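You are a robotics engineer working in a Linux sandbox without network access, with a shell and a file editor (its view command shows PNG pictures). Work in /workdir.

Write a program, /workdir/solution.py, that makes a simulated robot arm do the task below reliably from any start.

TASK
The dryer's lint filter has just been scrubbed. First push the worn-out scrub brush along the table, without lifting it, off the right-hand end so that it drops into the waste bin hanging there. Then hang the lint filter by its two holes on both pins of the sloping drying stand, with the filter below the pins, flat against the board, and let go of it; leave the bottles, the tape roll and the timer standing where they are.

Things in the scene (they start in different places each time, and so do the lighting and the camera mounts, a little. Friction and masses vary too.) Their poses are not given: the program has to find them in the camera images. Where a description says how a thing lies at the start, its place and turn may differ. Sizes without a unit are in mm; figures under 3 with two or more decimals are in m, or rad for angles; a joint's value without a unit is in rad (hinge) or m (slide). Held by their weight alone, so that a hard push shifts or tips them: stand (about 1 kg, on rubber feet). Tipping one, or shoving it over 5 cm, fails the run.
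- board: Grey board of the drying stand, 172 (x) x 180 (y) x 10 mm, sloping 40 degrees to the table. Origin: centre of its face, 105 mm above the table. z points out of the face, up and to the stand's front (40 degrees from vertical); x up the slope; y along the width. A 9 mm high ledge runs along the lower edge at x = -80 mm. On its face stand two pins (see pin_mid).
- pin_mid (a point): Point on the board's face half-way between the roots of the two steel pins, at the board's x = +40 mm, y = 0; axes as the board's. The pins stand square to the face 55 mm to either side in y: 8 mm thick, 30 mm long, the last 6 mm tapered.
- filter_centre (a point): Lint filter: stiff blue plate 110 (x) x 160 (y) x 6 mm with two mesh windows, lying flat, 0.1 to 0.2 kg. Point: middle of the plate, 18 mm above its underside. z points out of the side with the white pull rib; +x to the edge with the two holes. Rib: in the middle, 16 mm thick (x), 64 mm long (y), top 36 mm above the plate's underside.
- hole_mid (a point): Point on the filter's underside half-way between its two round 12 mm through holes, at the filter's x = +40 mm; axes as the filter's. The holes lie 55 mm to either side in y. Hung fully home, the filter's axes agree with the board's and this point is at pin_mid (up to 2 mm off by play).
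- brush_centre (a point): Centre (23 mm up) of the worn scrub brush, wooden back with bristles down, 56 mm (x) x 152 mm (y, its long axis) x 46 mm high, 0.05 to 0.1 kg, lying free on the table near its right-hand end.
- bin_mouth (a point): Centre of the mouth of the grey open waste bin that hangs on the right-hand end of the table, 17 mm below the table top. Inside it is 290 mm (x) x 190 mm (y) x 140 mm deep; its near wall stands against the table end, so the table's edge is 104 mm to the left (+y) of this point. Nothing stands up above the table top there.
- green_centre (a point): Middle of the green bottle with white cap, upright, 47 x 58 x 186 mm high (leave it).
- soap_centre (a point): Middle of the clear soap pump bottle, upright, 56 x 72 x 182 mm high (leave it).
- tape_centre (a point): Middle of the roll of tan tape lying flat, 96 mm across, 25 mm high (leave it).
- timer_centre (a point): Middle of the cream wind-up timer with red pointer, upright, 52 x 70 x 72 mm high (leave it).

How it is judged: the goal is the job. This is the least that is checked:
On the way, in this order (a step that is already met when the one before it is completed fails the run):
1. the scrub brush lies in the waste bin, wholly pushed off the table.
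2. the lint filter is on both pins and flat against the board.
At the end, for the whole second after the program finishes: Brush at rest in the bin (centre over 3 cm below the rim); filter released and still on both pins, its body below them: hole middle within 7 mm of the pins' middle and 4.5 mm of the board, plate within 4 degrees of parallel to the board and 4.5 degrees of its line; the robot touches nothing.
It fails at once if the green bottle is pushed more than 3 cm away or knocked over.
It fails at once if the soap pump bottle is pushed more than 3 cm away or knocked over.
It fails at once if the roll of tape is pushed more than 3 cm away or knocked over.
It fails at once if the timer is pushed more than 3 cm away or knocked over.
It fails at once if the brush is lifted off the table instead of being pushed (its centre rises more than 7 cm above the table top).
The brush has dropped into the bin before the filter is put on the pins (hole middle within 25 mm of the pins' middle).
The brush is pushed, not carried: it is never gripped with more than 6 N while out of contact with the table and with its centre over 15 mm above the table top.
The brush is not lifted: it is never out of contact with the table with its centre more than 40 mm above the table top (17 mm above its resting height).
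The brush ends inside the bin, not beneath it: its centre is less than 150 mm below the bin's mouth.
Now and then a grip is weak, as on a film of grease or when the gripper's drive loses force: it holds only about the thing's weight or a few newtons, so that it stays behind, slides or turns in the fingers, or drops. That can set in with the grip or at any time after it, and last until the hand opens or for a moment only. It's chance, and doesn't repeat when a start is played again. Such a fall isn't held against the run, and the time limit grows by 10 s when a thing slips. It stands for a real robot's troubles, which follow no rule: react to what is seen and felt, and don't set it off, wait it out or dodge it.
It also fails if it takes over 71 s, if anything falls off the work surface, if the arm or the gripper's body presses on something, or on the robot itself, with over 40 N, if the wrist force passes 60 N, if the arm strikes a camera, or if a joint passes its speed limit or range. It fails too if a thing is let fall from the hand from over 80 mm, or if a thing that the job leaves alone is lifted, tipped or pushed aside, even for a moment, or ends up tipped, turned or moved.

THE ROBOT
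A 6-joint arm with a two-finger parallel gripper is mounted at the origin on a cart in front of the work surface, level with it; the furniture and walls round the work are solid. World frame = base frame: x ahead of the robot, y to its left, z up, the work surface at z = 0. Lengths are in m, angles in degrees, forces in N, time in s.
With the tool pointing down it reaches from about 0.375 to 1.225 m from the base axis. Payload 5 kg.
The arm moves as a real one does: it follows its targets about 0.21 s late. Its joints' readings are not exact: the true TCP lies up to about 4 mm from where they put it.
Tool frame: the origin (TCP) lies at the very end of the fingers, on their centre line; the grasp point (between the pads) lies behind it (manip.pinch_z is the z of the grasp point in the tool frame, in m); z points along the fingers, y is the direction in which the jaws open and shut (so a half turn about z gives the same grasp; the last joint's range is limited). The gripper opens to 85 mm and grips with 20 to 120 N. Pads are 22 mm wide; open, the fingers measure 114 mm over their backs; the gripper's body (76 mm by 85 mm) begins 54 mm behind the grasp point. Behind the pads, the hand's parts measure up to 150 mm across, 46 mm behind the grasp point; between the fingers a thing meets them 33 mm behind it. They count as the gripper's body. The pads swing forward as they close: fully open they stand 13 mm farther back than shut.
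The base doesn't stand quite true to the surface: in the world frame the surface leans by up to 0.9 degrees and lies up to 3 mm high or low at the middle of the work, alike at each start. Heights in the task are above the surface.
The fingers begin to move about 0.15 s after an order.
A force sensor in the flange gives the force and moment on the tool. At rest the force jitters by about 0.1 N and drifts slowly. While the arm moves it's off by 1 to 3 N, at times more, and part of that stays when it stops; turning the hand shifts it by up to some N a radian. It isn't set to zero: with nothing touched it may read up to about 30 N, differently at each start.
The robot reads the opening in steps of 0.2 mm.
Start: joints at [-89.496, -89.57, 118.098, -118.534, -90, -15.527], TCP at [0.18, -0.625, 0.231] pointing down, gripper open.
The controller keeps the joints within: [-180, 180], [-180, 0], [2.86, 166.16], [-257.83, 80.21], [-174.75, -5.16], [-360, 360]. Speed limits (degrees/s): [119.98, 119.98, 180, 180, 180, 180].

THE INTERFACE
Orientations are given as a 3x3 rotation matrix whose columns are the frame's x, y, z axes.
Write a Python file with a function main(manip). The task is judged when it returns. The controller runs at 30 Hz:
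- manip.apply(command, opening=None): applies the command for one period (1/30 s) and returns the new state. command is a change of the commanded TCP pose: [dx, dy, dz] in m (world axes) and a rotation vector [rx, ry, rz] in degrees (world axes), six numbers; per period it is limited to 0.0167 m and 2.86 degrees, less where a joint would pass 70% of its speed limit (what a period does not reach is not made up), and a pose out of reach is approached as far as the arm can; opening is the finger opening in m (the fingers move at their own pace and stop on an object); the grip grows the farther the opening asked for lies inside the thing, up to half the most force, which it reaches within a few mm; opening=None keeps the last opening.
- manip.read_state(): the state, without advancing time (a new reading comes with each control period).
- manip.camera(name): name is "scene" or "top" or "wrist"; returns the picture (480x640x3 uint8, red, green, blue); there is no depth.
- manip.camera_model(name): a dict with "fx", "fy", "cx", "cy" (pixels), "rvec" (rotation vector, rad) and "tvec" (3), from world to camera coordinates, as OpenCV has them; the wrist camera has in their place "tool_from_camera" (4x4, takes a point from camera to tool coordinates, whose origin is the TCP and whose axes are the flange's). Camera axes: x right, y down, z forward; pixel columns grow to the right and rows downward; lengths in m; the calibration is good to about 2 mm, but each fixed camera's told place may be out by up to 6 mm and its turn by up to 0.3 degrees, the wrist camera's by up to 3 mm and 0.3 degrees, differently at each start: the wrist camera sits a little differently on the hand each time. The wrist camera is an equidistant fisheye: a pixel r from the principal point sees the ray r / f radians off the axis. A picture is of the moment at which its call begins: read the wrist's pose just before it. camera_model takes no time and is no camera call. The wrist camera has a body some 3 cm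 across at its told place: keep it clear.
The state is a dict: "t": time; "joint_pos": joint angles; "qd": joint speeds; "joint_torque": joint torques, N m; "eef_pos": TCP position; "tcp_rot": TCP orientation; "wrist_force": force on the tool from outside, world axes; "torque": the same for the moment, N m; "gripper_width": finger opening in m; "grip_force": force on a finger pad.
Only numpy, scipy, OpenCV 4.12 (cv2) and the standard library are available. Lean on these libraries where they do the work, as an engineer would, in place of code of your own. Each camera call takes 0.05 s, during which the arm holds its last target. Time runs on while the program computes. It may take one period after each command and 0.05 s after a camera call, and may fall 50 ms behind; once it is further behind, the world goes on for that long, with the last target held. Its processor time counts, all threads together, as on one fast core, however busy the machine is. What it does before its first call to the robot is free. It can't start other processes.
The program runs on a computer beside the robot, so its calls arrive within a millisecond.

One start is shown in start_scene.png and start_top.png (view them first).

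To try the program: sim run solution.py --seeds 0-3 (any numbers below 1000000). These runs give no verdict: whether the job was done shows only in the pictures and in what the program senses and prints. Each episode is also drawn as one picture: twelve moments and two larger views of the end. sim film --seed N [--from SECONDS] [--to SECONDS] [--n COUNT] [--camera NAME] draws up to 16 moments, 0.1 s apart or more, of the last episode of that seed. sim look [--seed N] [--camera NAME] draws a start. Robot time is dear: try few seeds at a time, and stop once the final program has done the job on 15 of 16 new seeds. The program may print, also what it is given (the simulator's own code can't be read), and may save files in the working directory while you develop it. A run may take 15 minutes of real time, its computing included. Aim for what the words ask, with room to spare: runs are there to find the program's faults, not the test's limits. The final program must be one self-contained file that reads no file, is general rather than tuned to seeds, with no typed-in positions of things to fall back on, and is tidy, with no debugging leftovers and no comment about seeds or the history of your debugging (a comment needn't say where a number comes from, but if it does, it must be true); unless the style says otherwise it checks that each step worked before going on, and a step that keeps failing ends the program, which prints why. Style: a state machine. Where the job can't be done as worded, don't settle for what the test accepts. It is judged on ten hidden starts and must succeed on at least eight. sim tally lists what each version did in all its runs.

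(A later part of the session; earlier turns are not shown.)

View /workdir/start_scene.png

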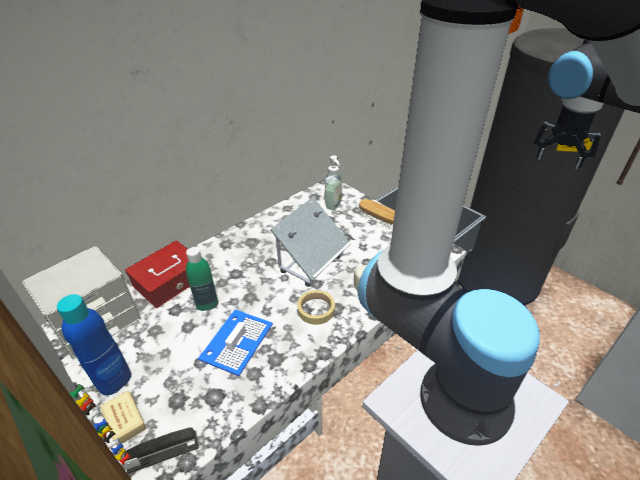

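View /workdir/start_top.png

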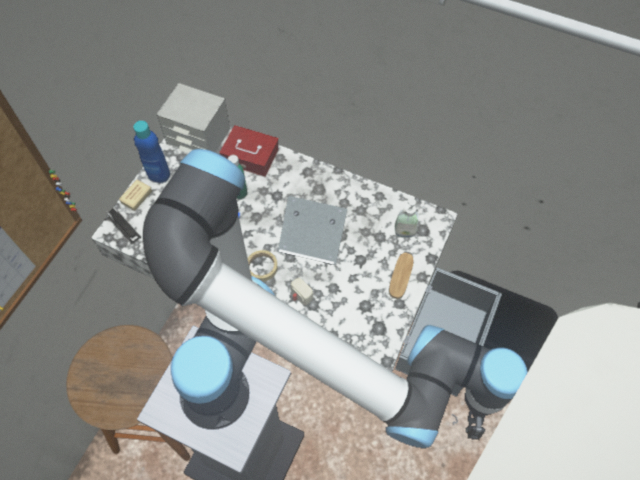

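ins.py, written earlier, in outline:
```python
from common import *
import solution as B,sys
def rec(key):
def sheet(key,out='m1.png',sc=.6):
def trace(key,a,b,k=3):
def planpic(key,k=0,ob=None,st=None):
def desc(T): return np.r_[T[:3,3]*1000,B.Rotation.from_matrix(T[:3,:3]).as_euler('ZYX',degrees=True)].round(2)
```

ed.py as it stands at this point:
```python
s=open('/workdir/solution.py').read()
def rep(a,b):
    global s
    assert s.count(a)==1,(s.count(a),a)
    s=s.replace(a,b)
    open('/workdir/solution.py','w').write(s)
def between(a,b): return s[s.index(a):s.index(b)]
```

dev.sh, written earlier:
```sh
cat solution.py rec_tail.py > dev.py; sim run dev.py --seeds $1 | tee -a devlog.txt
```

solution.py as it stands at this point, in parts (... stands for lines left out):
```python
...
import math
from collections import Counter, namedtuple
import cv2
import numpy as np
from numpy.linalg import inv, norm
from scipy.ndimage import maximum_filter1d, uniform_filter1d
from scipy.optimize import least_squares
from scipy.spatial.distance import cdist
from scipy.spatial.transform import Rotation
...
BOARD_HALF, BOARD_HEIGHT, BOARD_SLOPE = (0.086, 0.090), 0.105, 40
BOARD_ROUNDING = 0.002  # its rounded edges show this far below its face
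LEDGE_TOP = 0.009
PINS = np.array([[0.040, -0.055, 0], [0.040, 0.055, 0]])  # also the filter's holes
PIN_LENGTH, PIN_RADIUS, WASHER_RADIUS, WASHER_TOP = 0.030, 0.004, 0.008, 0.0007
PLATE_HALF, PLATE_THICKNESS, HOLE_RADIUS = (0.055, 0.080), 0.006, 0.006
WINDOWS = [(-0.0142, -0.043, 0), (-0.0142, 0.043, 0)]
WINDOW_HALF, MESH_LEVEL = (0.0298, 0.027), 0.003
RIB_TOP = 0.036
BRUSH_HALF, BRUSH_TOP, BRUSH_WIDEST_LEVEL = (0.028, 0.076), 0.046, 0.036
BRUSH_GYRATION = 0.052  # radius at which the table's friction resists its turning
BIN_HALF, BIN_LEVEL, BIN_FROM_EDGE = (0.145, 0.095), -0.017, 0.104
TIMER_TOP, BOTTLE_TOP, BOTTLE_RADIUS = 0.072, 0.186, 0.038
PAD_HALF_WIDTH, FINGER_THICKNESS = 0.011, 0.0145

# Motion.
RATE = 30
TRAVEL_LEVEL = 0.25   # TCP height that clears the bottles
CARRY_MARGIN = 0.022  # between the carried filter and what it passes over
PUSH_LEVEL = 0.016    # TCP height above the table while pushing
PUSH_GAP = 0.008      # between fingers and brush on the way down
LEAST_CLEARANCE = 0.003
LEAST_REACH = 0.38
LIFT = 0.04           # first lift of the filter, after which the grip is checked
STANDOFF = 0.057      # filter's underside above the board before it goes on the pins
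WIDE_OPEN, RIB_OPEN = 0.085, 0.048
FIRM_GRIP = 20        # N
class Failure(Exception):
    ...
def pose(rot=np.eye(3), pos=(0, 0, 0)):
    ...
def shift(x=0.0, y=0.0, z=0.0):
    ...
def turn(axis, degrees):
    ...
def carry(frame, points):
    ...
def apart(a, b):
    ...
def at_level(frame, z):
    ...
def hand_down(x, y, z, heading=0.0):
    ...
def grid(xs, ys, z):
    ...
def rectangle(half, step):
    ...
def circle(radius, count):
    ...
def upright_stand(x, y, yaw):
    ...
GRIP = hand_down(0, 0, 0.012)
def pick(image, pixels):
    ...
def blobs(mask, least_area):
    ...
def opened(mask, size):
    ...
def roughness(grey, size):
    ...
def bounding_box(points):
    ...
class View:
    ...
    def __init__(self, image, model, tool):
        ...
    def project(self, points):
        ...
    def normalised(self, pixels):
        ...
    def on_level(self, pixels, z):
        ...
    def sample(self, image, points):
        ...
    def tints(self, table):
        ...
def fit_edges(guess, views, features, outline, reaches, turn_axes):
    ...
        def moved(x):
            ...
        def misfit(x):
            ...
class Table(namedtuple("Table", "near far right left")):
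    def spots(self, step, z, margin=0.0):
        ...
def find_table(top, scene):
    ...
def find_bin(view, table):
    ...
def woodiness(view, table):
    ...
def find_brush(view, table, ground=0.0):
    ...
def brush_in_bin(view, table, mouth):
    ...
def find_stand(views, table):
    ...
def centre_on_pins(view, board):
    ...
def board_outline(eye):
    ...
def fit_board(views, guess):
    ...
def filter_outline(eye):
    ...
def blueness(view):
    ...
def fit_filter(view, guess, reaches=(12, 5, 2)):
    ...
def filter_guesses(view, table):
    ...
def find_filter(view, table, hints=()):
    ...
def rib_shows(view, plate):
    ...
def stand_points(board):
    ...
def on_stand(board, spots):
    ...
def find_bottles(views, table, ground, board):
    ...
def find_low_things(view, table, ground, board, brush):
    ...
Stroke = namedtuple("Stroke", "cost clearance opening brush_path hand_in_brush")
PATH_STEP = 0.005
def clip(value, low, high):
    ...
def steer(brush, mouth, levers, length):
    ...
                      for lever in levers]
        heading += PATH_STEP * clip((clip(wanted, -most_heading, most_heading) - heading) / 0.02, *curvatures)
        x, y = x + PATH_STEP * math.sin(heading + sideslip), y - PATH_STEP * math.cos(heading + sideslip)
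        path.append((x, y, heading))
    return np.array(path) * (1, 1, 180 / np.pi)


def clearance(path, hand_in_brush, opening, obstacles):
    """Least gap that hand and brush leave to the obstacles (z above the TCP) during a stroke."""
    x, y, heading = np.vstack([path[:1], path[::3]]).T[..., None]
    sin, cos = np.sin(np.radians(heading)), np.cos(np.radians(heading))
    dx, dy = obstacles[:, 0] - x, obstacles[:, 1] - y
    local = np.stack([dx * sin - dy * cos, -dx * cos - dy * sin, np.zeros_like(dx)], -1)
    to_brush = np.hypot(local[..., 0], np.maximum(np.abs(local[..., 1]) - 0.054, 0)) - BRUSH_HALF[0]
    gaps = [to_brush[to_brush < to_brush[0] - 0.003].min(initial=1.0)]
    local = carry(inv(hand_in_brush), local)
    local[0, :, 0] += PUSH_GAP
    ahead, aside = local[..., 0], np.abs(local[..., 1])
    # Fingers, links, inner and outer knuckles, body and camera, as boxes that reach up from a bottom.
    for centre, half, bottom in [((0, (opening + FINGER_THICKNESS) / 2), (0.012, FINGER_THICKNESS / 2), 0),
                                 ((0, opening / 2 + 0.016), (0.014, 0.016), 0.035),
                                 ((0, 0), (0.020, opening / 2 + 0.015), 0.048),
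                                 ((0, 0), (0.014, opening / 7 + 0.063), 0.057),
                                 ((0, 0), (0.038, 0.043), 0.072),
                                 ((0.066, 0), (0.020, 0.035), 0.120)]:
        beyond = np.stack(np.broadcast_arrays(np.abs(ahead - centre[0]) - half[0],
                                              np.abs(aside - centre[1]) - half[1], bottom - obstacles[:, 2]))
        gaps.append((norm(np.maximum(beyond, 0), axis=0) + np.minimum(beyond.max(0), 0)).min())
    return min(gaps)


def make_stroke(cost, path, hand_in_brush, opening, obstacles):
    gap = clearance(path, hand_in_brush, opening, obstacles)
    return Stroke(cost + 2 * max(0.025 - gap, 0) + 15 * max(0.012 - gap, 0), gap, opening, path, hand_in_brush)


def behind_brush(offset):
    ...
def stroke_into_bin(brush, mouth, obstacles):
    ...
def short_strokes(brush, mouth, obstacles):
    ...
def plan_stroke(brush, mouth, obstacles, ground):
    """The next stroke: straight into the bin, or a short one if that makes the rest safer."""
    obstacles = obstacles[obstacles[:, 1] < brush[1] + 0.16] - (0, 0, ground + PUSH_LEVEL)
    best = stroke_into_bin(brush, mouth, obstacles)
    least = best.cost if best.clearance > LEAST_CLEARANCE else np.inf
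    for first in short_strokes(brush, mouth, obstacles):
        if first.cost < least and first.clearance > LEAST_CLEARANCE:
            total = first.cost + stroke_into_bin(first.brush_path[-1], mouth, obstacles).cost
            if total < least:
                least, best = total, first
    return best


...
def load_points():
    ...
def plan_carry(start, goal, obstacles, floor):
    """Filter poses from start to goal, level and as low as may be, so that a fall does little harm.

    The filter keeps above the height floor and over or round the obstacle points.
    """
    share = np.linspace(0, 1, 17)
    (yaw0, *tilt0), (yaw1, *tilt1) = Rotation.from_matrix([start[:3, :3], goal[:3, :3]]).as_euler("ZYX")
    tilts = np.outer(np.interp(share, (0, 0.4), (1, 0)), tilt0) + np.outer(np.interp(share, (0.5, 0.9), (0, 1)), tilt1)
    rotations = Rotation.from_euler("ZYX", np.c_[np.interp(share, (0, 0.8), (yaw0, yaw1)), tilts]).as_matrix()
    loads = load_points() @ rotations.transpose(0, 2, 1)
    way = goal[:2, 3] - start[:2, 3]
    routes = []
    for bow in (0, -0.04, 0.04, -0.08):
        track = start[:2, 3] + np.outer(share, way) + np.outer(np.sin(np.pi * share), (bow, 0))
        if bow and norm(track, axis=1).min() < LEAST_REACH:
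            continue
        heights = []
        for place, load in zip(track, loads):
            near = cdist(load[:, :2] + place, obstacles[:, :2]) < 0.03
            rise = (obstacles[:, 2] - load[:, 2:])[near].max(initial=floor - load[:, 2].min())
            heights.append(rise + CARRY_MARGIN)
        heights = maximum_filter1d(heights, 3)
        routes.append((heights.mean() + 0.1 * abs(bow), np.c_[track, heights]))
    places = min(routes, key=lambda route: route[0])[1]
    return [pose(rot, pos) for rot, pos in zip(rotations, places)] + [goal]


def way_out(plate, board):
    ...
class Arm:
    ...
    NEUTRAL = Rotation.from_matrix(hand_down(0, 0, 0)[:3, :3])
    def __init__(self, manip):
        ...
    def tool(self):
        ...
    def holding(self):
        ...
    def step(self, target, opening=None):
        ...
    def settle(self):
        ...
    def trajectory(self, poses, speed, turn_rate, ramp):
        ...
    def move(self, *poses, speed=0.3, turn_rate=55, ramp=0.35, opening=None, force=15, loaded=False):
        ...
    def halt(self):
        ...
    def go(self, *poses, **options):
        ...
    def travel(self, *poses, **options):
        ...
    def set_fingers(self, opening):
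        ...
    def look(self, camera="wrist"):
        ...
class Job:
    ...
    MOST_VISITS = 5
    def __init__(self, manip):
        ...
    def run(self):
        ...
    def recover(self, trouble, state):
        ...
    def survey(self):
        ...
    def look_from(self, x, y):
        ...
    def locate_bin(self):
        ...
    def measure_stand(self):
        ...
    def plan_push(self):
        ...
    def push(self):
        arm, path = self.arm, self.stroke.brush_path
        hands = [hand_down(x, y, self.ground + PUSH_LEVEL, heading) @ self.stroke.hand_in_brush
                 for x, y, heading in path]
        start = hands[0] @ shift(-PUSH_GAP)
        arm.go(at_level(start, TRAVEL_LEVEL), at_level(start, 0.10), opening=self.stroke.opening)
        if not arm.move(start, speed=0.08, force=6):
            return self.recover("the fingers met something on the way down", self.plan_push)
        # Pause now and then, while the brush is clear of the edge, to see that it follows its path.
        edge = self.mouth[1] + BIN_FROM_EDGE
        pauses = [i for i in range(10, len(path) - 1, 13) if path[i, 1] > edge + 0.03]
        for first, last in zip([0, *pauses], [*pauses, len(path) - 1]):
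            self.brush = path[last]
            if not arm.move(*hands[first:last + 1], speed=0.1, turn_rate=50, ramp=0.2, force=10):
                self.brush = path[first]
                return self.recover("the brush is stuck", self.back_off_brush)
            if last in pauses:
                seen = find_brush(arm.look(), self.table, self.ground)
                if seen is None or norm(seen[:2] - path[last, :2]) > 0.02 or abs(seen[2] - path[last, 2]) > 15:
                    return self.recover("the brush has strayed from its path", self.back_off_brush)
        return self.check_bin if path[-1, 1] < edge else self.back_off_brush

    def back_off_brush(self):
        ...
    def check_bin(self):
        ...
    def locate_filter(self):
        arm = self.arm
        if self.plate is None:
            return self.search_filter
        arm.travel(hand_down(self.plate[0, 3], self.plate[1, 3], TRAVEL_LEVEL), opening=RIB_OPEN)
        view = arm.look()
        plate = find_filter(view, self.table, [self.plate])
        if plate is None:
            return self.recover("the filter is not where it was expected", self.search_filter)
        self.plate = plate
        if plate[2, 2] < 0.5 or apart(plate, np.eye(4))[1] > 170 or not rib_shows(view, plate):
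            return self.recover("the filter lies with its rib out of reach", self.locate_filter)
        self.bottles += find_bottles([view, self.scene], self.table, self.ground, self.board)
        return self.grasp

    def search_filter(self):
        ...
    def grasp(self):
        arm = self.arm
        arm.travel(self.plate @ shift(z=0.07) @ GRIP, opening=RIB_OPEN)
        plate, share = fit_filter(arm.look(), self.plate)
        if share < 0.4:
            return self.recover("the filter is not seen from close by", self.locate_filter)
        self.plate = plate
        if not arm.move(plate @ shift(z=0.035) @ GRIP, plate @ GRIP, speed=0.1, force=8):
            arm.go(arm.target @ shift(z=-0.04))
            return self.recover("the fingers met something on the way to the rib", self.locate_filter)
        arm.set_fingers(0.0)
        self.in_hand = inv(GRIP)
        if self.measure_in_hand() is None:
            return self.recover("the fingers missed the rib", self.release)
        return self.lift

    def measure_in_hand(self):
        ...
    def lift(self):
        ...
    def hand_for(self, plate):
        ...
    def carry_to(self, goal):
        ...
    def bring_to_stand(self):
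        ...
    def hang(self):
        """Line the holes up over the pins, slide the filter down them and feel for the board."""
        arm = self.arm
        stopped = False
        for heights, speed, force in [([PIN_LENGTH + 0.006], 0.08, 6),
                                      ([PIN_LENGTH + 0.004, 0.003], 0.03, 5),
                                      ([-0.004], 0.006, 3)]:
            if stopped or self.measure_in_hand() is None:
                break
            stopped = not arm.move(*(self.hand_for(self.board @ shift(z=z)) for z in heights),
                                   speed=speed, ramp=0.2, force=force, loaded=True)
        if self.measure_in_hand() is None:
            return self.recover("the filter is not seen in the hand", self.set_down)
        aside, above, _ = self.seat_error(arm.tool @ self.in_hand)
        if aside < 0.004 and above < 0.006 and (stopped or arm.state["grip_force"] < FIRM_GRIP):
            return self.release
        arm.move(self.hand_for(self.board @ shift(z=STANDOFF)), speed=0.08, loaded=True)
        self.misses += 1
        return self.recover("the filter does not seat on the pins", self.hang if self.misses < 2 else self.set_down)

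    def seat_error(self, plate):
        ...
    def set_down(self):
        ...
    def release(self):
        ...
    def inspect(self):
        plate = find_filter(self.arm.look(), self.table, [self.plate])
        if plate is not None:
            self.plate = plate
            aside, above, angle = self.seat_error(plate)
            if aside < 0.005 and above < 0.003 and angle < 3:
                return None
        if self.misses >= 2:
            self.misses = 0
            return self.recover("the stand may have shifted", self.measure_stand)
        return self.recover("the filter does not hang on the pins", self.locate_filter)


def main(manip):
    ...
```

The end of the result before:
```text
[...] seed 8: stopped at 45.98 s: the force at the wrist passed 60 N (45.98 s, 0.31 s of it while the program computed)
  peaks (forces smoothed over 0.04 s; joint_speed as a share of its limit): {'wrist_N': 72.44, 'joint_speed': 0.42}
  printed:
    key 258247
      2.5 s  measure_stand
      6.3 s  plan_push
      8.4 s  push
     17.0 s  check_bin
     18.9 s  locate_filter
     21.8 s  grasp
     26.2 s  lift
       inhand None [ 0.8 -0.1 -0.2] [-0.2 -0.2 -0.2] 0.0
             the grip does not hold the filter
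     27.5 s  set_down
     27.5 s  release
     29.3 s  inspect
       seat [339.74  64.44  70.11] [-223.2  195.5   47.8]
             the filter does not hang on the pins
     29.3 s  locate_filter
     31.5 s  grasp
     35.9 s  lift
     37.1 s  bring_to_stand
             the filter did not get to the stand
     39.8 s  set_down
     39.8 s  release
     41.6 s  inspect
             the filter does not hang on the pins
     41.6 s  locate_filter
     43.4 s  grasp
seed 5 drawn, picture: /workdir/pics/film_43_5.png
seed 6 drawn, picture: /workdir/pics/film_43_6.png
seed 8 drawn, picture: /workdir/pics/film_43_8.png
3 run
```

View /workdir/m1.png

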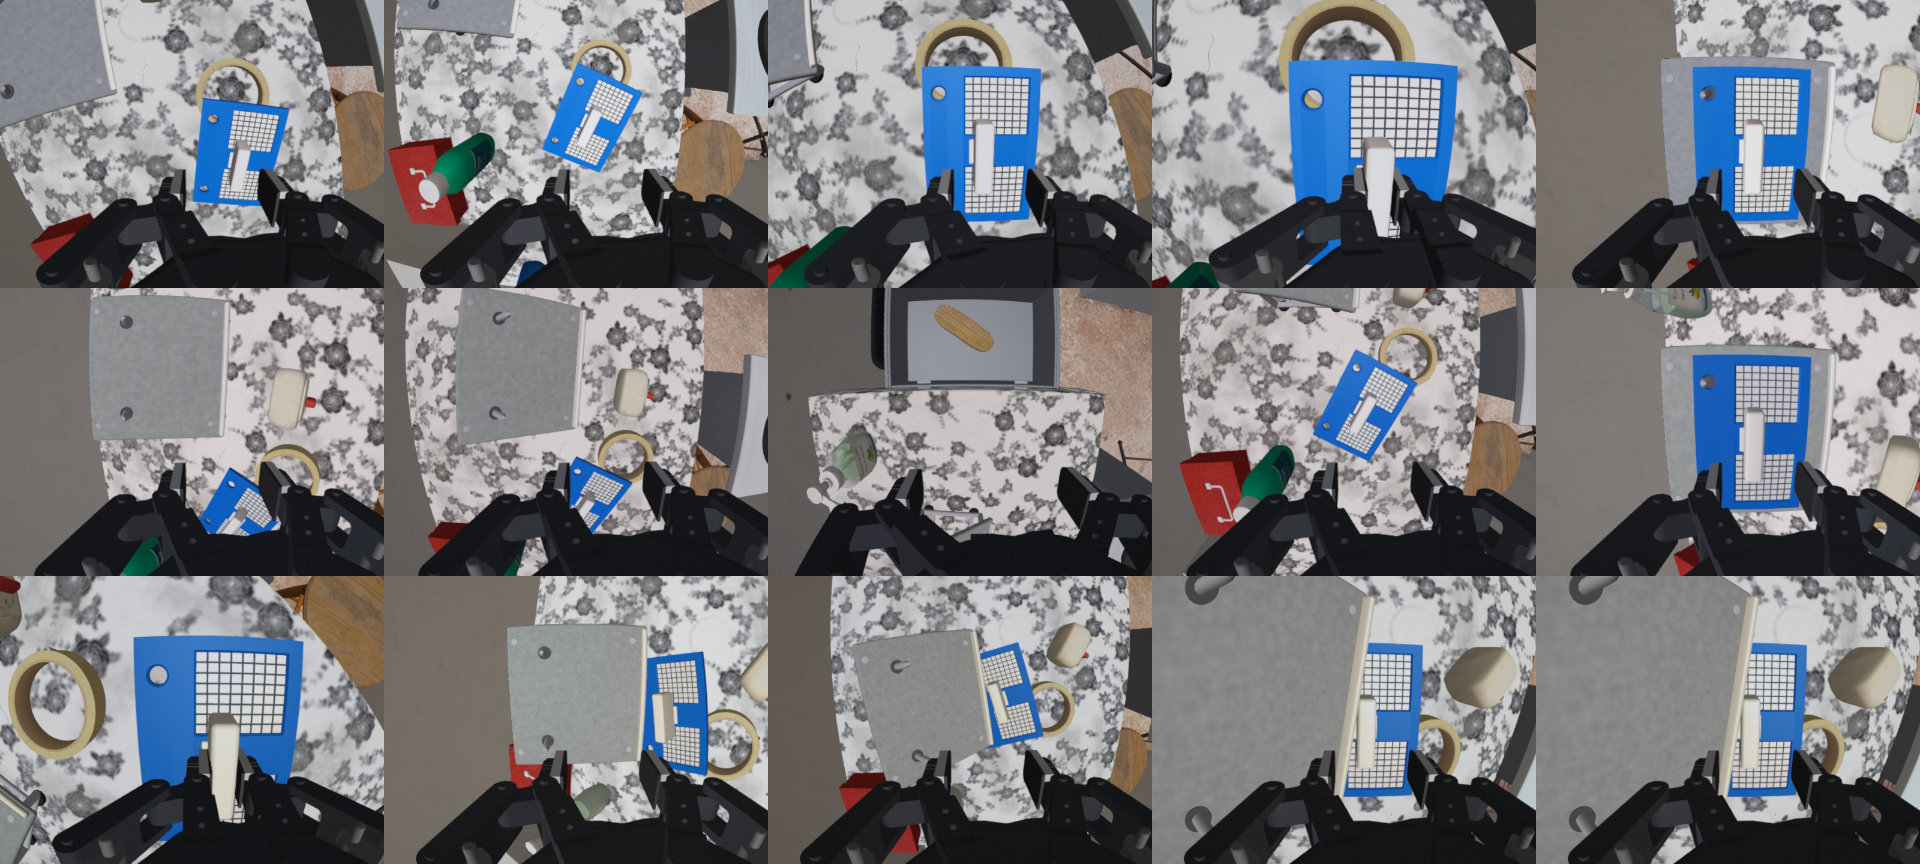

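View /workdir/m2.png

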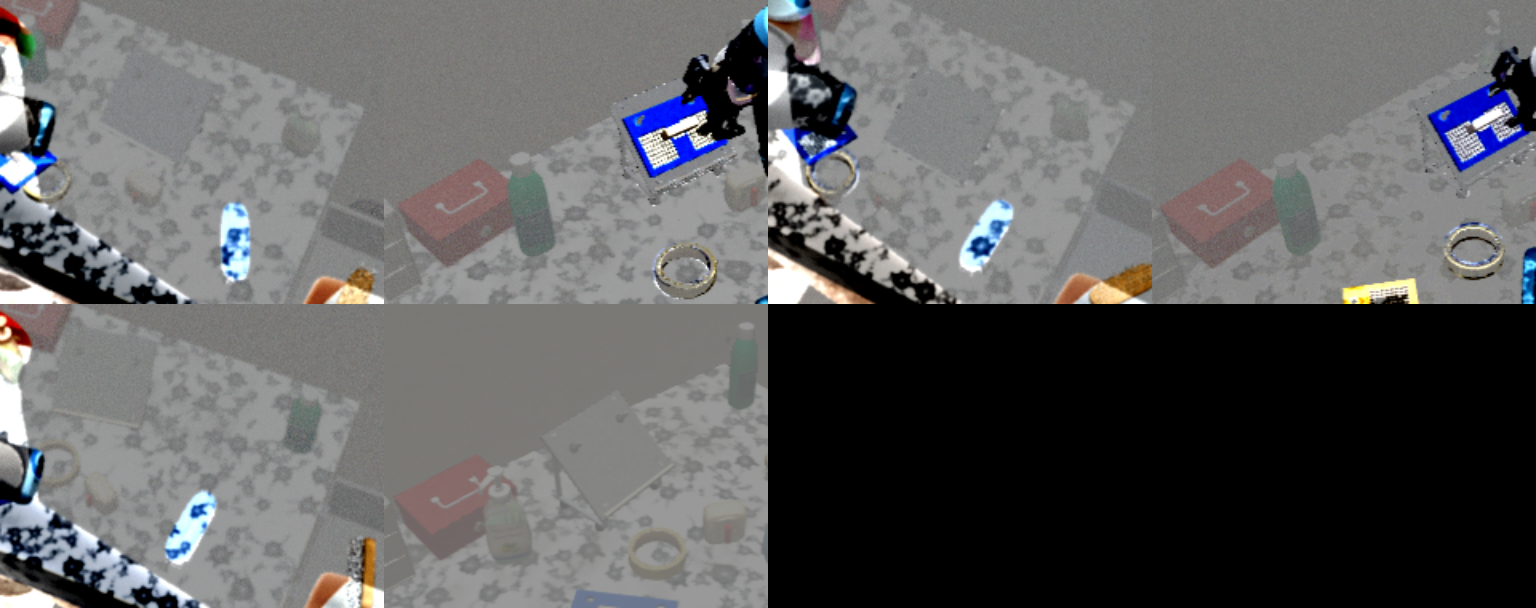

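```bash
cd /workdir; python3 -c "
from ins import *
trace(261658,40.2,41.8,1)" | awk 'NR%2==0'; python3 - <<'E'
from ed import *
rep(between("def clearance(","def make_stroke"),'''def hand_gap(points, opening):
    """Least distance (negative if inside) from points in the tool's frame to the hand or its way in."""
    ahead, aside, behind = points[..., 0], np.abs(points[..., 1]), -points[..., 2]
    gaps = []
    # Fingers, links, inner and outer knuckles, body and camera, as boxes that reach back from a front.
    for centre, half, front in [((0, (opening + FINGER_THICKNESS) / 2), (0.012, FINGER_THICKNESS / 2), 0),
                                ((0, opening / 2 + 0.016), (0.014, 0.016), 0.035),
                                ((0, 0), (0.020, opening / 2 + 0.015), 0.048),
                                ((0, 0), (0.014, opening / 7 + 0.063), 0.057),
                                ((0, 0), (0.038, 0.043), 0.072),
                                ((0.066, 0), (0.020, 0.035), 0.120)]:
        beyond = np.stack([np.abs(ahead - centre[0]) - half[0], np.abs(aside - centre[1]) - half[1], front - behind])
        gaps.append((norm(np.maximum(beyond, 0), axis=0) + np.minimum(beyond.max(0), 0)).min())
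    return min(gaps)


def clearance(path, hand_in_brush, opening, obstacles):
    """Least gap that hand and brush leave to the obstacles (z above the TCP) during a stroke."""
    x, y, heading = np.vstack([path[:1], path[::3]]).T[..., None]
    sin, cos = np.sin(np.radians(heading)), np.cos(np.radians(heading))
    dx, dy = obstacles[:, 0] - x, obstacles[:, 1] - y
    local = np.stack(np.broadcast_arrays(dx * sin - dy * cos, -dx * cos - dy * sin, -obstacles[:, 2]), -1)
    to_brush = np.hypot(local[..., 0], np.maximum(np.abs(local[..., 1]) - BRUSH_STRAIGHT, 0)) - BRUSH_HALF[0]
    closing_in = to_brush < to_brush[0] - 0.003
    local = carry(inv(hand_in_brush), local)
    local[0, :, 0] += PUSH_GAP
    return min(to_brush[closing_in].min(initial=1.0), hand_gap(local, opening))


''')
rep("BRUSH_GYRATION = 0.052 ","BRUSH_STRAIGHT = 0.054  # half its length without the rounded ends\nBRUSH_GYRATION = 0.052 ")
rep("    obstacles = obstacles[obstacles[:, 1] < brush[1] + 0.16] - (0, 0, ground + PUSH_LEVEL)\n","""    distance = norm(obstacles[:, :2] - brush[:2], axis=1)
    nearby = (obstacles[:, 1] < brush[1] + 0.16) | (distance == distance.min())
    obstacles = obstacles[nearby] - (0, 0, ground + PUSH_LEVEL)
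""")
rep('''        if plate[2, 2] < 0.5 or apart(plate, np.eye(4))[1] > 170 or not rib_shows(view, plate):
            return self.recover("the filter lies with its rib out of reach", self.locate_filter)
''','''        if plate[2, 2] < 0.5 or apart(plate, np.eye(4))[1] > 170 or not rib_shows(view, plate):
            return self.recover("the filter lies overturned or back to front", self.locate_filter)
        if hand_gap(carry(inv(plate @ GRIP), stand_points(self.board)), RIB_OPEN) < -0.003:
            return self.recover("the stand is in the way of the filter's rib", self.locate_filter)
''')
rep("arm.travel(self.plate @ shift(z=0.07) @ GRIP, opening=RIB_OPEN)","arm.travel(self.plate @ shift(z=0.05) @ GRIP, opening=RIB_OPEN)")
rep("plate @ GRIP, speed=0.1, force=8)","plate @ GRIP, speed=0.05, ramp=0.2, force=6)")
rep("at_level(start, 0.10), opening","at_level(start, 0.09), opening")
rep("arm.move(start, speed=0.08, force=6)","arm.move(start, speed=0.055, ramp=0.2, force=6)")
rep('''        plate = find_filter(self.arm.look(), self.table, [self.plate])
        if plate is not None:
            self.plate = plate
            aside, above, angle = self.seat_error(plate)
            if aside < 0.005 and above < 0.003 and angle < 3:
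                return None
''','''        self.plate = find_filter(self.arm.look(), self.table, [self.plate])
        if self.plate is None:
            self.plate = find_filter(self.arm.look("scene"), self.table)
        else:
            aside, above, angle = self.seat_error(self.plate)
            if aside < 0.005 and above < 0.003 and angle < 3:
                return None
''')
E
```

```text
40.25 [594.62 -53.88 113.5 ] [-0.13 -0.08 -0.23] w 14.8 g 60.2
40.32 [595.07 -53.95 112.94] [-0.03  0.24  0.26] w 14.8 g 60.2
40.38 [595.32 -53.97 112.62] [-0.38 -0.17  0.52] w 14.8 g 60.2
40.45 [595.47 -53.98 112.46] [-0.58  0.04  0.38] w 14.8 g 60.2
40.57 [595.58 -53.99 112.33] [-0.12 -0.11  0.79] w 14.8 g 60.2
40.63 [595.61 -53.99 112.31] [-0.16 -0.04  0.23] w 14.8 g 60.2
40.70 [595.65 -54.   112.27] [-0.31  0.35  0.52] w 14.8 g 60.2
40.77 [595.71 -54.01 112.18] [-0.15 -0.04  0.42] w 14.8 g 60.2
40.83 [595.82 -54.03 112.04] [-0.31  0.06  0.48] w 14.8 g 60.2
40.90 [596.   -54.05 111.83] [-0.59  0.2   0.75] w 14.8 g 60.2
40.97 [596.2  -54.07 111.59] [-0.36 -0.52  0.62] w 14.8 g 60.2
41.03 [596.43 -54.12 111.32] [-0.3  -0.26  0.71] w 14.8 g 60.2
41.10 [596.67 -54.15 111.01] [-0.29  0.13  0.72] w 14.8 g 60.2
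41.17 [596.91 -54.17 110.72] [0.25 0.18 0.58] w 14.8 g 60.2
41.23 [597.16 -54.21 110.42] [0.06 0.02 0.69] w 14.8 g 60.2
41.30 [597.42 -54.24 110.13] [-1.32  0.76  2.5 ] w 14.8 g 60.5
41.37 [597.71 -54.29 110.  ] [-8.47  1.55 12.32] w 14.8 g 62.2
41.43 [597.93 -54.35 109.99] [-8.16  2.   12.68] w 14.8 g 62.2
41.50 [597.84 -54.36 110.01] [-3.87  1.15  7.45] w 14.8 g 61.3
41.57 [597.69 -54.34 109.97] [-2.01  0.28  3.6 ] w 14.8 g 60.7
41.63 [597.59 -54.31 109.94] [-0.94  0.61  2.04] w 14.8 g 60.5
41.75 [597.5  -54.29 109.93] [-0.55  0.27  1.56] w 14.8 g 60.4
```

```bash
cd /workdir; python3 - <<'E'
from ed import *
rep("([PIN_LENGTH + 0.004, 0.003], 0.03, 5)","([PIN_LENGTH + 0.004, 0.002], 0.03, 5)")
rep("([-0.004], 0.006, 3)","([-0.003], 0.0035, 2.5)")
E
sed -n '/^class Arm/,$p' solution.py; sh dev.sh 11,15,20,22 | grep -v -E 'brush in tool|survey|locate_bin'
```

```text
class Arm:
    """Smooth, force-guarded moves of the TCP, the gripper and the cameras."""

    NEUTRAL = Rotation.from_matrix(hand_down(0, 0, 0)[:3, :3])

    def __init__(self, manip):
        self.manip = manip
        self.state = manip.read_state()
        self.target = self.tool

    @property
    def tool(self):
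        return pose(self.state["tcp_rot"], self.state["eef_pos"])

    @property
    def holding(self):
        return 0.009 < self.state["gripper_width"] < 0.03

    def step(self, target, opening=None):
        rotation = Rotation.from_matrix(target[:3, :3] @ self.target[:3, :3].T)
        command = np.r_[target[:3, 3] - self.target[:3, 3], rotation.as_rotvec(degrees=True)]
        self.state = self.manip.apply(command, opening)
        self.target = target

    def settle(self):
        """Wait until the arm has come to rest."""
        for tick in range(RATE):
            self.step(self.target)
            if tick >= 6 and np.abs(self.state["qd"]).max() < 0.4:
                break

    def trajectory(self, poses, speed, turn_rate, ramp):
        """One pose per period. Turns are counted from NEUTRAL, so the wrist never winds up."""
        poses = np.array([self.target, *poses])
        turns = (Rotation.from_matrix(poses[:, :3, :3]) * self.NEUTRAL.inv()).as_rotvec(degrees=True)
        knots = np.c_[poses[:, :3, 3], turns]
        legs = np.diff(knots, axis=0)
        spans = np.maximum(norm(legs[:, :3], axis=1) / speed, norm(legs[:, 3:], axis=1) / turn_rate)
        times = np.r_[0, np.cumsum(spans + 1e-6)] * RATE
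        half = int(ramp * RATE / 2)
        ticks = np.arange(1 - half, times[-1] + half + 1)
        track = np.stack([np.interp(ticks, times, column) for column in knots.T], 1)
        track = uniform_filter1d(track, 2 * half + 1, axis=0, mode="nearest")
        rotations = (Rotation.from_rotvec(track[:, 3:], degrees=True) * self.NEUTRAL).as_matrix()
        return [pose(rot, pos) for rot, pos in zip(rotations, track[:, :3])]

    def move(self, *poses, speed=0.3, turn_rate=55, ramp=0.35, opening=None, force=15, loaded=False):
        """Pass through the poses and come to rest; True if the last one was reached.

        Stops short when the wrist force changes by more than force, or a load leaves the hand.
        """
        rest = self.state["wrist_force"]
        track = self.trajectory(poses, speed, turn_rate, ramp)
        for target in track + track[-1:] * 6:
            self.step(target, opening)
            if norm(self.state["wrist_force"] - rest) > force or (loaded and not self.holding):
                self.halt()
                return False
        for _ in range(RATE):
            if np.abs(self.state["qd"]).max() < 0.4:
                break
            self.step(self.target)
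        if apart(self.tool, self.target)[0] > 0.003:  # the controller has cut the commands short
            self.target = self.tool
            return False
        return True

    def halt(self):
        """Take back the commanded motion that the arm has not yet made."""
        for target in self.trajectory([self.tool], 0.35, 60, 0):
            self.step(target)
        self.settle()

    def go(self, *poses, **options):
        """A move that nothing should be in the way of."""
        if not self.move(*poses, **options):
            raise Failure("the arm was stopped on its way")

    def travel(self, *poses, **options):
        """Rise above everything, cross over to the first pose and go on through the others."""
        legs = [at_level(end, TRAVEL_LEVEL) for end in (self.target, poses[0]) if end[2, 3] < TRAVEL_LEVEL]
        self.go(*legs, *poses, **options)

    def set_fingers(self, opening):
        """Order an opening and wait until the fingers stand still."""
        widths = []
        while len(widths) < 9 or (np.ptp(widths[-4:]) > 0.0003 and len(widths) < 2 * RATE):
            self.step(self.target, opening)
            widths.append(self.state["gripper_width"])

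    def look(self, camera="wrist"):
        self.state = self.manip.read_state()
        return View(self.manip.camera(camera), self.manip.camera_model(camera), self.tool)


# ---------------------------------------------------------------- the state machine

class Job:
    """Each state does one step, checks it and returns the next state (None when done)."""

    MOST_VISITS = 5

    def __init__(self, manip):
        self.arm = Arm(manip)
        self.top = self.scene = None  # the fixed cameras' first pictures
        self.table = self.mouth = self.board = self.brush = self.stroke = None
        self.bottles = []
        self.ground = 0.0     # height of the table, as the wrist camera sees it
        self.plate = None     # where the filter last lay
        self.in_hand = None   # the held filter in the tool's frame
        self.brush_binned = False
        self.misses = 0       # failed tries at the pins since the stand was measured
        self.trouble = None

    def run(self):
        visits = Counter()
        state = self.survey
        while state:
            visits[state] += 1
            if visits[state] > self.MOST_VISITS:
                raise Failure(f"{state.__name__} keeps failing: {self.trouble}")
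            print(f"{self.arm.state['t']:5.1f} s  {state.__name__}")
            state = state()

    def recover(self, trouble, state):
        print(f"         {trouble}")
        self.trouble = trouble
        return state

    # The layout

    def survey(self):
        self.top, self.scene = self.arm.look("top"), self.arm.look("scene")
        self.table = find_table(self.top, self.scene)
        if self.table is None:
            return self.recover("the table is not seen", self.survey)
        self.brush = find_brush(self.top, self.table)
        self.board = find_stand([self.top, self.scene], self.table)
        if self.board is None:
            return self.recover("the stand is not seen", self.survey)
        self.plate = find_filter(self.scene, self.table)
        return self.locate_bin

    def look_from(self, x, y):
        self.arm.travel(hand_down(x, y, TRAVEL_LEVEL), opening=WIDE_OPEN)
        return self.arm.look()

    def locate_bin(self):
        middle = (self.table.near + self.table.far) / 2
        view = self.look_from(middle, self.table.right - 0.05)
        self.mouth = find_bin(view, self.table)
        if self.mouth is None:
            return self.recover("the bin is not seen", self.locate_bin)
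        if self.brush is None:
            self.brush = find_brush(self.arm.look("top"), self.table)
        return self.measure_stand

    def measure_stand(self):
        self.arm.travel(self.board @ shift(0.05, 0, 0.13) @ GRIP, opening=WIDE_OPEN)
        far = self.arm.look()
        board = centre_on_pins(far, self.board)
        if board is not None:
            board = fit_board([far], board)
        if board is not None:
            self.arm.go(board @ shift(0.02, 0.035, 0.07) @ GRIP)
            board = fit_board([far, self.arm.look()], board)
        if board is None:
            return self.recover("the stand's pins are not seen", self.measure_stand)
        self.board, self.ground = board, board[2, 3] - BOARD_HEIGHT
        return self.locate_filter if self.brush_binned else self.plan_push

    # The brush

    def plan_push(self):
        if self.brush is None:
            raise Failure("the brush is not seen")
        view = self.look_from(self.brush[0], self.brush[1] + 0.07)
        brush = find_brush(view, self.table, self.ground)
        if brush is None:
            return self.recover("the brush is not where it was expected", self.check_bin)
        self.bottles = find_bottles([view, self.top], self.table, self.ground, self.board)
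        obstacles = np.vstack([stand_points(self.board), *self.bottles,
                               *find_low_things(view, self.table, self.ground, self.board, brush)])
        self.brush, self.stroke = brush, plan_stroke(brush, self.mouth, obstacles, self.ground)
        if self.stroke.clearance <= LEAST_CLEARANCE:
            return self.recover("there is no room to push the brush", self.plan_push)
        return self.push

    def push(self):
        arm, path = self.arm, self.stroke.brush_path
        hands = [hand_down(x, y, self.ground + PUSH_LEVEL, heading) @ self.stroke.hand_in_brush
                 for x, y, heading in path]
        start = hands[0] @ shift(-PUSH_GAP)
        arm.go(at_level(start, TRAVEL_LEVEL), at_level(start, 0.09), opening=self.stroke.opening)
        if not arm.move(start, speed=0.055, ramp=0.2, force=6):
            return self.recover("the fingers met something on the way down", self.plan_push)
        # Pause now and then, while the brush is clear of the edge, to see that it follows its path.
        edge = self.mouth[1] + BIN_FROM_EDGE
        pauses = [i for i in range(10, len(path) - 1, 13) if path[i, 1] > edge + 0.03]
        for first, last in zip([0, *pauses], [*pauses, len(path) - 1]):
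            self.brush = path[last]
            if not arm.move(*hands[first:last + 1], speed=0.1, turn_rate=50, ramp=0.2, force=10):
                self.brush = path[first]
                return self.recover("the brush is stuck", self.back_off_brush)
            if last in pauses:
                seen = find_brush(arm.look(), self.table, self.ground)
                if seen is None or norm(seen[:2] - path[last, :2]) > 0.02 or abs(seen[2] - path[last, 2]) > 15:
                    return self.recover("the brush has strayed from its path", self.back_off_brush)
        return self.check_bin if path[-1, 1] < edge else self.back_off_brush

    def back_off_brush(self):
        self.arm.go(self.arm.target @ shift(-0.005))
        return self.plan_push

    def check_bin(self):
        view = self.look_from(self.mouth[0], self.table.right + 0.03)
        self.brush_binned = brush_in_bin(view, self.table, self.mouth)
        if self.brush_binned:
            return self.locate_filter
        self.brush = find_brush(view, self.table, self.ground)
        if self.brush is None:
            return self.recover("the brush is seen neither in the bin nor on the table", self.check_bin)
        return self.recover("the brush is still on the table", self.plan_push)

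    # The filter

    def locate_filter(self):
        arm = self.arm
        if self.plate is None:
            return self.search_filter
        arm.travel(hand_down(self.plate[0, 3], self.plate[1, 3], TRAVEL_LEVEL), opening=RIB_OPEN)
        view = arm.look()
        plate = find_filter(view, self.table, [self.plate])
        if plate is None:
            return self.recover("the filter is not where it was expected", self.search_filter)
        self.plate = plate
        if plate[2, 2] < 0.5 or apart(plate, np.eye(4))[1] > 170 or not rib_shows(view, plate):
            return self.recover("the filter lies overturned or back to front", self.locate_filter)
        if hand_gap(carry(inv(plate @ GRIP), stand_points(self.board)), RIB_OPEN) < -0.003:
            return self.recover("the stand is in the way of the filter's rib", self.locate_filter)
        self.bottles += find_bottles([view, self.scene], self.table, self.ground, self.board)
        return self.grasp

    def search_filter(self):
        """Move the arm aside and look for the filter with all the cameras."""
        self.look_from(self.mouth[0], self.table.right + 0.03)
        for camera in ("scene", "top", "wrist"):
            self.plate = find_filter(self.arm.look(camera), self.table)
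            if self.plate is not None:
                return self.locate_filter
        return self.recover("the filter is not seen", self.search_filter)

    def grasp(self):
        arm = self.arm
        arm.travel(self.plate @ shift(z=0.05) @ GRIP, opening=RIB_OPEN)
        plate, share = fit_filter(arm.look(), self.plate)
        if share < 0.4:
            return self.recover("the filter is not seen from close by", self.locate_filter)
        self.plate = plate
        if not arm.move(plate @ shift(z=0.035) @ GRIP, plate @ GRIP, speed=0.05, ramp=0.2, force=6):
            arm.go(arm.target @ shift(z=-0.04))
            return self.recover("the fingers met something on the way to the rib", self.locate_filter)
        arm.set_fingers(0.0)
        self.in_hand = inv(GRIP)
        if self.measure_in_hand() is None:
            return self.recover("the fingers missed the rib", self.release)
        return self.lift

    def measure_in_hand(self):
        """Update the filter's pose in the hand. Returns how far it has moved, None if it is gone."""
        if not self.arm.holding:
            return None
        view = self.arm.look()
        plate, share = fit_filter(view, view.tool @ self.in_hand)
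        if share < 0.4:
            plate, share = fit_filter(view, view.tool @ self.in_hand, (40, 20, 10, 5, 2))
        if share < 0.4:
            return None
        before, self.in_hand = self.in_hand, inv(view.tool) @ plate
        return apart(before, self.in_hand)

    def lift(self):
        arm = self.arm
        out = way_out(self.plate, self.board)
        if out.any():
            arm.move(shift(z=0.005) @ arm.target, shift(*out + (0, 0, 0.005)) @ arm.target,
                     speed=0.08, force=6, loaded=True)
            self.plate = shift(*out) @ self.plate
        arm.move(arm.target @ shift(z=-LIFT), speed=0.15, force=8, loaded=True)
        moved = self.measure_in_hand()
        if moved is None or moved[0] > 0.002 or arm.state["grip_force"] < FIRM_GRIP:
            return self.recover("the grip does not hold the filter", self.set_down)
        return self.bring_to_stand

    def hand_for(self, plate):
        return plate @ inv(self.in_hand)

    def carry_to(self, goal):
        """Take the held filter to a pose; True if it gets there."""
        start = self.arm.target @ self.in_hand
        distance, angle = apart(start, goal)
        route = [goal]
        if distance > 0.06 or angle > 15:
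            # Unless both bottles have been found, one might stand anywhere.
            centres = np.array([ring.mean(0) for ring in self.bottles]).reshape(-1, 3)
            both_found = cdist(centres, centres).max(initial=0) > 0.2
            route = plan_carry(start, goal, np.vstack([stand_points(self.board), *self.bottles]),
                               self.ground + (TIMER_TOP if both_found else BOTTLE_TOP))
        return self.arm.move(*map(self.hand_for, route), speed=0.22, turn_rate=60, ramp=0.3, force=10, loaded=True)

    def bring_to_stand(self):
        if not self.carry_to(self.board @ shift(z=STANDOFF)):
            return self.recover("the filter did not get to the stand", self.set_down)
        return self.hang

    def hang(self):
        """Line the holes up over the pins, slide the filter down them and feel for the board."""
        arm = self.arm
        stopped = False
        for heights, speed, force in [([PIN_LENGTH + 0.006], 0.08, 6),
                                      ([PIN_LENGTH + 0.004, 0.002], 0.03, 5),
                                      ([-0.003], 0.0035, 2.5)]:
            if stopped or self.measure_in_hand() is None:
                break
            stopped = not arm.move(*(self.hand_for(self.board @ shift(z=z)) for z in heights),
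                                   speed=speed, ramp=0.2, force=force, loaded=True)
        if self.measure_in_hand() is None:
            return self.recover("the filter is not seen in the hand", self.set_down)
        aside, above, _ = self.seat_error(arm.tool @ self.in_hand)
        if aside < 0.004 and above < 0.006 and (stopped or arm.state["grip_force"] < FIRM_GRIP):
            return self.release
        arm.move(self.hand_for(self.board @ shift(z=STANDOFF)), speed=0.08, loaded=True)
        self.misses += 1
        return self.recover("the filter does not seat on the pins", self.hang if self.misses < 2 else self.set_down)

    def seat_error(self, plate):
        """How far the holes are beside the pins' roots and above them, and the plate's turn."""
        holes = carry(inv(self.board) @ plate, PINS) - PINS
        return norm(holes[:, :2], axis=1).max(), np.abs(holes[:, 2]).max(), apart(self.board, plate)[1]

    def set_down(self):
        """Put the filter, if it is still in the hand, back where it lay."""
        if self.arm.holding:
            self.carry_to(self.plate @ shift(z=LIFT))
        if self.arm.holding:
            self.arm.move(self.hand_for(self.plate), speed=0.05, force=5, loaded=True)
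        return self.release

    def release(self):
        self.plate = self.arm.tool @ self.in_hand
        self.arm.set_fingers(RIB_OPEN)
        self.arm.go(self.arm.target @ shift(z=-0.07), speed=0.2)
        return self.inspect

    def inspect(self):
        self.plate = find_filter(self.arm.look(), self.table, [self.plate])
        if self.plate is None:
            self.plate = find_filter(self.arm.look("scene"), self.table)
        else:
            aside, above, angle = self.seat_error(self.plate)
            if aside < 0.005 and above < 0.003 and angle < 3:
                return None
        if self.misses >= 2:
            self.misses = 0
            return self.recover("the stand may have shifted", self.measure_stand)
        return self.recover("the filter does not hang on the pins", self.locate_filter)


def main(manip):
    try:
        Job(manip).run()
        print("Done: the brush is in the bin and the filter hangs on both pins.")
    except Failure as failure:
        print(f"Stopped: {failure}.")
seed 11: ran (36.11 s, 0.36 s of it while the program computed)
  peaks (forces smoothed over 0.04 s; joint_speed as a share of its limit): {'wrist_N': 9.03, 'joint_speed': 0.49}
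  printed:
    key 272261
      2.5 s  measure_stand
      6.2 s  plan_push
       stroke [ 0.438 -0.187  8.13 ] mouth [ 0.47  -0.514 -0.017] cost 0.000 gap 0.027 open 0.075 off 0.0 end [ 0.472 -0.455  4.884]
      8.2 s  push
     17.1 s  check_bin
     18.8 s  locate_filter
     21.6 s  grasp
       inhand [0.0012 0.1132] [-1.2 -0.1 -0.1] [-0.1 -0.1 -0. ] 59.5
     25.4 s  lift
     26.5 s  bring_to_stand
     29.1 s  hang
       seat [0.35 0.27 0.2 ] [-0.3 -0.1  0.3]
     32.9 s  release
     34.6 s  inspect
       seat [1.97 0.32 0.53] [-1.9 -0.   0.1]
    Done: the brush is in the bin and the filter hangs on both pins.
seed 15: ran (37.66 s, 0.33 s of it while the program computed)
  peaks (forces smoothed over 0.04 s; joint_speed as a share of its limit): {'wrist_N': 7.77, 'joint_speed': 0.43}
  printed:
    key 263918
      2.5 s  measure_stand
      6.4 s  plan_push
       stroke [ 0.454 -0.235 33.69 ] mouth [ 0.498 -0.516 -0.017] cost 0.014 gap 0.018 open 0.075 off 0.0 end [ 0.501 -0.46   8.155]
      8.4 s  push
     16.8 s  check_bin
     18.6 s  locate_filter
     21.7 s  grasp
       inhand [0.0024 0.3729] [ 2.3 -0.4 -0.2] [-0.1 -0.3 -0.2] 60.2
     26.6 s  lift
     27.8 s  bring_to_stand
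     30.8 s  hang
       seat [0.14 0.71 0.16] [-0.1  0.1  0.5]
     34.5 s  release
     36.3 s  inspect
       seat [2.1  0.77 0.18] [-2.1  0.2  0.6]
    Done: the brush is in the bin and the filter hangs on both pins.
seed 20: ran (37.6 s, 0.27 s of it while the program computed)
  peaks (forces smoothed over 0.04 s; joint_speed as a share of its limit): {'wrist_N': 8.17, 'joint_speed': 0.39}
  printed:
    key 271696
      2.4 s  measure_stand
      6.2 s  plan_push
       stroke [ 0.379 -0.268  5.194] mouth [ 0.486 -0.524 -0.017] cost 0.000 gap 0.031 open 0.075 off 0.0 end [ 0.492 -0.466 21.209]
      8.5 s  push
     16.6 s  check_bin
     18.6 s  locate_filter
     21.3 s  grasp
     26.0 s  lift
     27.2 s  bring_to_stand
     30.6 s  hang
       seat [0.14 0.31 0.19] [-0.1 -0.   0.1]
     34.5 s  release
     36.2 s  inspect
       seat [2.28 0.06 0.11] [-2.3  0.1  0.1]
    Done: the brush is in the bin and the filter hangs on both pins.
seed 22: ran (38.73 s, 0.28 s of it while the program computed)
  peaks (forces smoothed over 0.04 s; joint_speed as a share of its limit): {'wrist_N': 8.81, 'joint_speed': 0.45}
  printed:
    key 287477
      2.5 s  measure_stand
      6.2 s  plan_push
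       stroke [ 0.505 -0.204 41.186] mouth [ 0.49  -0.518 -0.017] cost 0.000 gap 0.047 open 0.075 off 0.0 end [ 0.488 -0.461 -4.819]
      8.1 s  push
     17.7 s  check_bin
     19.4 s  locate_filter
     22.5 s  grasp
       inhand [0.001  0.0963] [-1.   0.1 -0.3] [-0.  -0.   0.1] 59.3
     27.8 s  lift
     29.0 s  bring_to_stand
     32.2 s  hang
       seat [0.27 1.19 0.29] [-0.2 -0.2  1.1]
     35.6 s  release
     37.3 s  inspect
       seat [2.18 1.35 0.49] [-2.1 -0.1  0.9]
    Done: the brush is in the bin and the filter hangs on both pins.
seed 11 drawn, picture: /workdir/pics/film_47_11.png
seed 15 drawn, picture: /workdir/pics/film_47_15.png
seed 20 drawn, picture: /workdir/pics/film_47_20.png
seed 22 drawn, picture: /workdir/pics/film_47_22.png
4 run
```

```bash
cd /workdir; python3 - <<'E'
from ed import *
rep('''            self.arm.move(self.hand_for(self.plate), speed=0.05, force=5, loaded=True)
        return self.release
''','''            self.arm.move(self.hand_for(self.plate), speed=0.05, force=5, loaded=True)
        if self.arm.holding and apart(self.arm.tool, self.hand_for(self.plate))[0] > LIFT + 0.01:
            return self.recover("something is in the way of putting the filter down", self.set_down)
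        return self.release
''')
rep(between("    def search_filter","    def grasp"),'''    def search_views(self):
        """The fixed cameras with the arm out of their way, then the wrist camera along the table."""
        self.look_from(self.mouth[0], self.table.right + 0.03)
        yield self.arm.look("scene")
        yield self.arm.look("top")
        for y in (self.board[1, 3], self.table.left - 0.22):
            yield self.look_from(self.mouth[0], y)

    def search_filter(self):
        for view in self.search_views():
            self.plate = find_filter(view, self.table)
            if self.plate is not None:
                return self.locate_filter
        return self.recover("the filter is not seen", self.search_filter)

''')
rep('''            if aside < 0.005 and above < 0.003 and angle < 3:
''','''            if aside < 0.005 and above < 0.003 and angle < 3:
                print(f"         holes {aside * 1000:.1f} mm from the pins' axes and {above * 1000:.1f} mm"
                      f" from the board, plate turned {angle:.1f} degrees")
''')
rep('''    def travel(self, *poses, **options):
        """Rise above everything, cross over to the first pose and go on through the others."""
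        legs = [at_level(end, TRAVEL_LEVEL) for end in (self.target, poses[0]) if end[2, 3] < TRAVEL_LEVEL]
        self.go(*legs, *poses, **options)
''','''    def travel(self, goal, opening):
        """Rise above everything, cross over and come down to the goal."""
        corners = [at_level(end, TRAVEL_LEVEL) for end in (self.target, goal) if end[2, 3] < TRAVEL_LEVEL]
        self.go(*corners, goal, opening=opening)
''')
rep('''    def settle(self):
        """Wait until the arm has come to rest."""
        for tick in range(RATE):
            self.step(self.target)
            if tick >= 6 and np.abs(self.state["qd"]).max() < 0.4:
                break
''','''    def settle(self):
        """Wait until the arm has come to rest."""
        for _ in range(RATE):
            if np.abs(self.state["qd"]).max() < 0.4:
                break
            self.step(self.target)
''')
rep('''        for _ in range(RATE):
            if np.abs(self.state["qd"]).max() < 0.4:
                break
            self.step(self.target)
        if apart''','''        self.settle()
        if apart''')
rep('''        """One pose per period. Turns are counted from NEUTRAL, so the wrist never winds up."""
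''','''        """One pose per period, the last held until the lagging arm is nearly there.

        Turns are counted from NEUTRAL, so the wrist never winds up.
        """
''')
rep("np.arange(1 - half, times[-1] + half + 1)","np.arange(1 - half, times[-1] + half + 1 + LAG_PERIODS)")
rep('''        track = self.trajectory(poses, speed, turn_rate, ramp)
        for target in track + track[-1:] * 6:
''','''        for target in self.trajectory(poses, speed, turn_rate, ramp):
''')
rep("RATE = 30\n","RATE, LAG_PERIODS = 30, 6\n")
rep('''    tilts = np.outer(np.interp(share, (0, 0.4), (1, 0)), tilt0) + np.outer(np.interp(share, (0.5, 0.9), (0, 1)), tilt1)
''','''    tilts = (np.outer(np.interp(share, (0, 0.4), (1, 0)), tilt0)
             + np.outer(np.interp(share, (0.5, 0.9), (0, 1)), tilt1))
''')
E
awk 'length>118{print FILENAME": "FNR": "length}' solution.py; python3 -m pyflakes solution.py 2>&1|head; sed -n 1,55p solution.py; sim run solution.py --seeds 100-103 | tee -a final.txt | grep -E '^seed|peaks|^ {13}|Done|Stopped|Error|line'
```

```text
"""Push the scrub brush into the waste bin, then hang the lint filter on the stand's pins.

The fixed cameras find things roughly and the wrist camera measures them closely. Pins and held
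filter are measured by that same camera, so its mounting error drops out of their alignment.
Job is the state machine; Arm moves the robot; the functions before them see and plan.
Poses are 4x4 matrices, lengths are in m and angles in degrees unless named otherwise.
"""
import math
from collections import Counter, namedtuple

import cv2
import numpy as np
from numpy.linalg import inv, norm
from scipy.ndimage import maximum_filter1d, uniform_filter1d
from scipy.optimize import least_squares
from scipy.spatial.distance import cdist
from scipy.spatial.transform import Rotation

cv2.setNumThreads(1)

# Sizes of the things (HALF: half sizes in their own x and y).
BOARD_HALF, BOARD_HEIGHT, BOARD_SLOPE = (0.086, 0.090), 0.105, 40
BOARD_ROUNDING = 0.002  # its rounded edges show this far below its face
LEDGE_TOP = 0.009
PINS = np.array([[0.040, -0.055, 0], [0.040, 0.055, 0]])  # also the filter's holes
PIN_LENGTH, PIN_RADIUS, WASHER_RADIUS, WASHER_TOP = 0.030, 0.004, 0.008, 0.0007
PLATE_HALF, PLATE_THICKNESS, HOLE_RADIUS = (0.055, 0.080), 0.006, 0.006
WINDOWS = [(-0.0142, -0.043, 0), (-0.0142, 0.043, 0)]
WINDOW_HALF, MESH_LEVEL = (0.0298, 0.027), 0.003
RIB_TOP = 0.036
BRUSH_HALF, BRUSH_TOP, BRUSH_WIDEST_LEVEL = (0.028, 0.076), 0.046, 0.036
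BRUSH_STRAIGHT = 0.054  # half its length without the rounded ends
BRUSH_GYRATION = 0.052  # radius at which the table's friction resists its turning
BIN_HALF, BIN_LEVEL, BIN_FROM_EDGE = (0.145, 0.095), -0.017, 0.104
TIMER_TOP, BOTTLE_TOP, BOTTLE_RADIUS = 0.072, 0.186, 0.038
PAD_HALF_WIDTH, FINGER_THICKNESS = 0.011, 0.0145

# Motion.
RATE, LAG_PERIODS = 30, 6
TRAVEL_LEVEL = 0.25   # TCP height that clears the bottles
CARRY_MARGIN = 0.022  # between the carried filter and what it passes over
PUSH_LEVEL = 0.016    # TCP height above the table while pushing
PUSH_GAP = 0.008      # between fingers and brush on the way down
LEAST_CLEARANCE = 0.003
LEAST_REACH = 0.38
LIFT = 0.04           # first lift of the filter, after which the grip is checked
STANDOFF = 0.057      # filter's underside above the board before it goes on the pins
WIDE_OPEN, RIB_OPEN = 0.085, 0.048
FIRM_GRIP = 20        # N


class Failure(Exception):
    """The job cannot go on."""


seed 100: ran (37.11 s, 0.33 s of it while the program computed)
  peaks (forces smoothed over 0.04 s; joint_speed as a share of its limit): {'wrist_N': 8.3, 'joint_speed': 0.45}
             holes 2.0 mm from the pins' axes and 0.4 mm from the board, plate turned 0.3 degrees
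    Done: the brush is in the bin and the filter hangs on both pins.
seed 101: ran (35.11 s, 0.16 s of it while the program computed)
  peaks (forces smoothed over 0.04 s; joint_speed as a share of its limit): {'wrist_N': 8.63, 'joint_speed': 0.42}
             holes 2.1 mm from the pins' axes and 0.3 mm from the board, plate turned 0.7 degrees
    Done: the brush is in the bin and the filter hangs on both pins.
seed 102: ran (45.24 s, 0.42 s of it while the program computed)
  peaks (forces smoothed over 0.04 s; joint_speed as a share of its limit): {'wrist_N': 8.81, 'joint_speed': 0.47}
             the grip does not hold the filter
             the filter does not hang on the pins
             holes 2.0 mm from the pins' axes and 0.3 mm from the board, plate turned 0.7 degrees
    Done: the brush is in the bin and the filter hangs on both pins.
seed 103: ran (49.06 s, 0.38 s of it while the program computed)
  peaks (forces smoothed over 0.04 s; joint_speed as a share of its limit): {'wrist_N': 8.95, 'joint_speed': 0.43}
             holes 1.9 mm from the pins' axes and 0.4 mm from the board, plate turned 0.3 degrees
    Done: the brush is in the bin and the filter hangs on both pins.
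seed 100 drawn, picture: /workdir/pics/film_51_100.png
seed 101 drawn, picture: /workdir/pics/film_51_101.png
seed 102 drawn, picture: /workdir/pics/film_51_102.png
seed 103 drawn, picture: /workdir/pics/film_51_103.png
```

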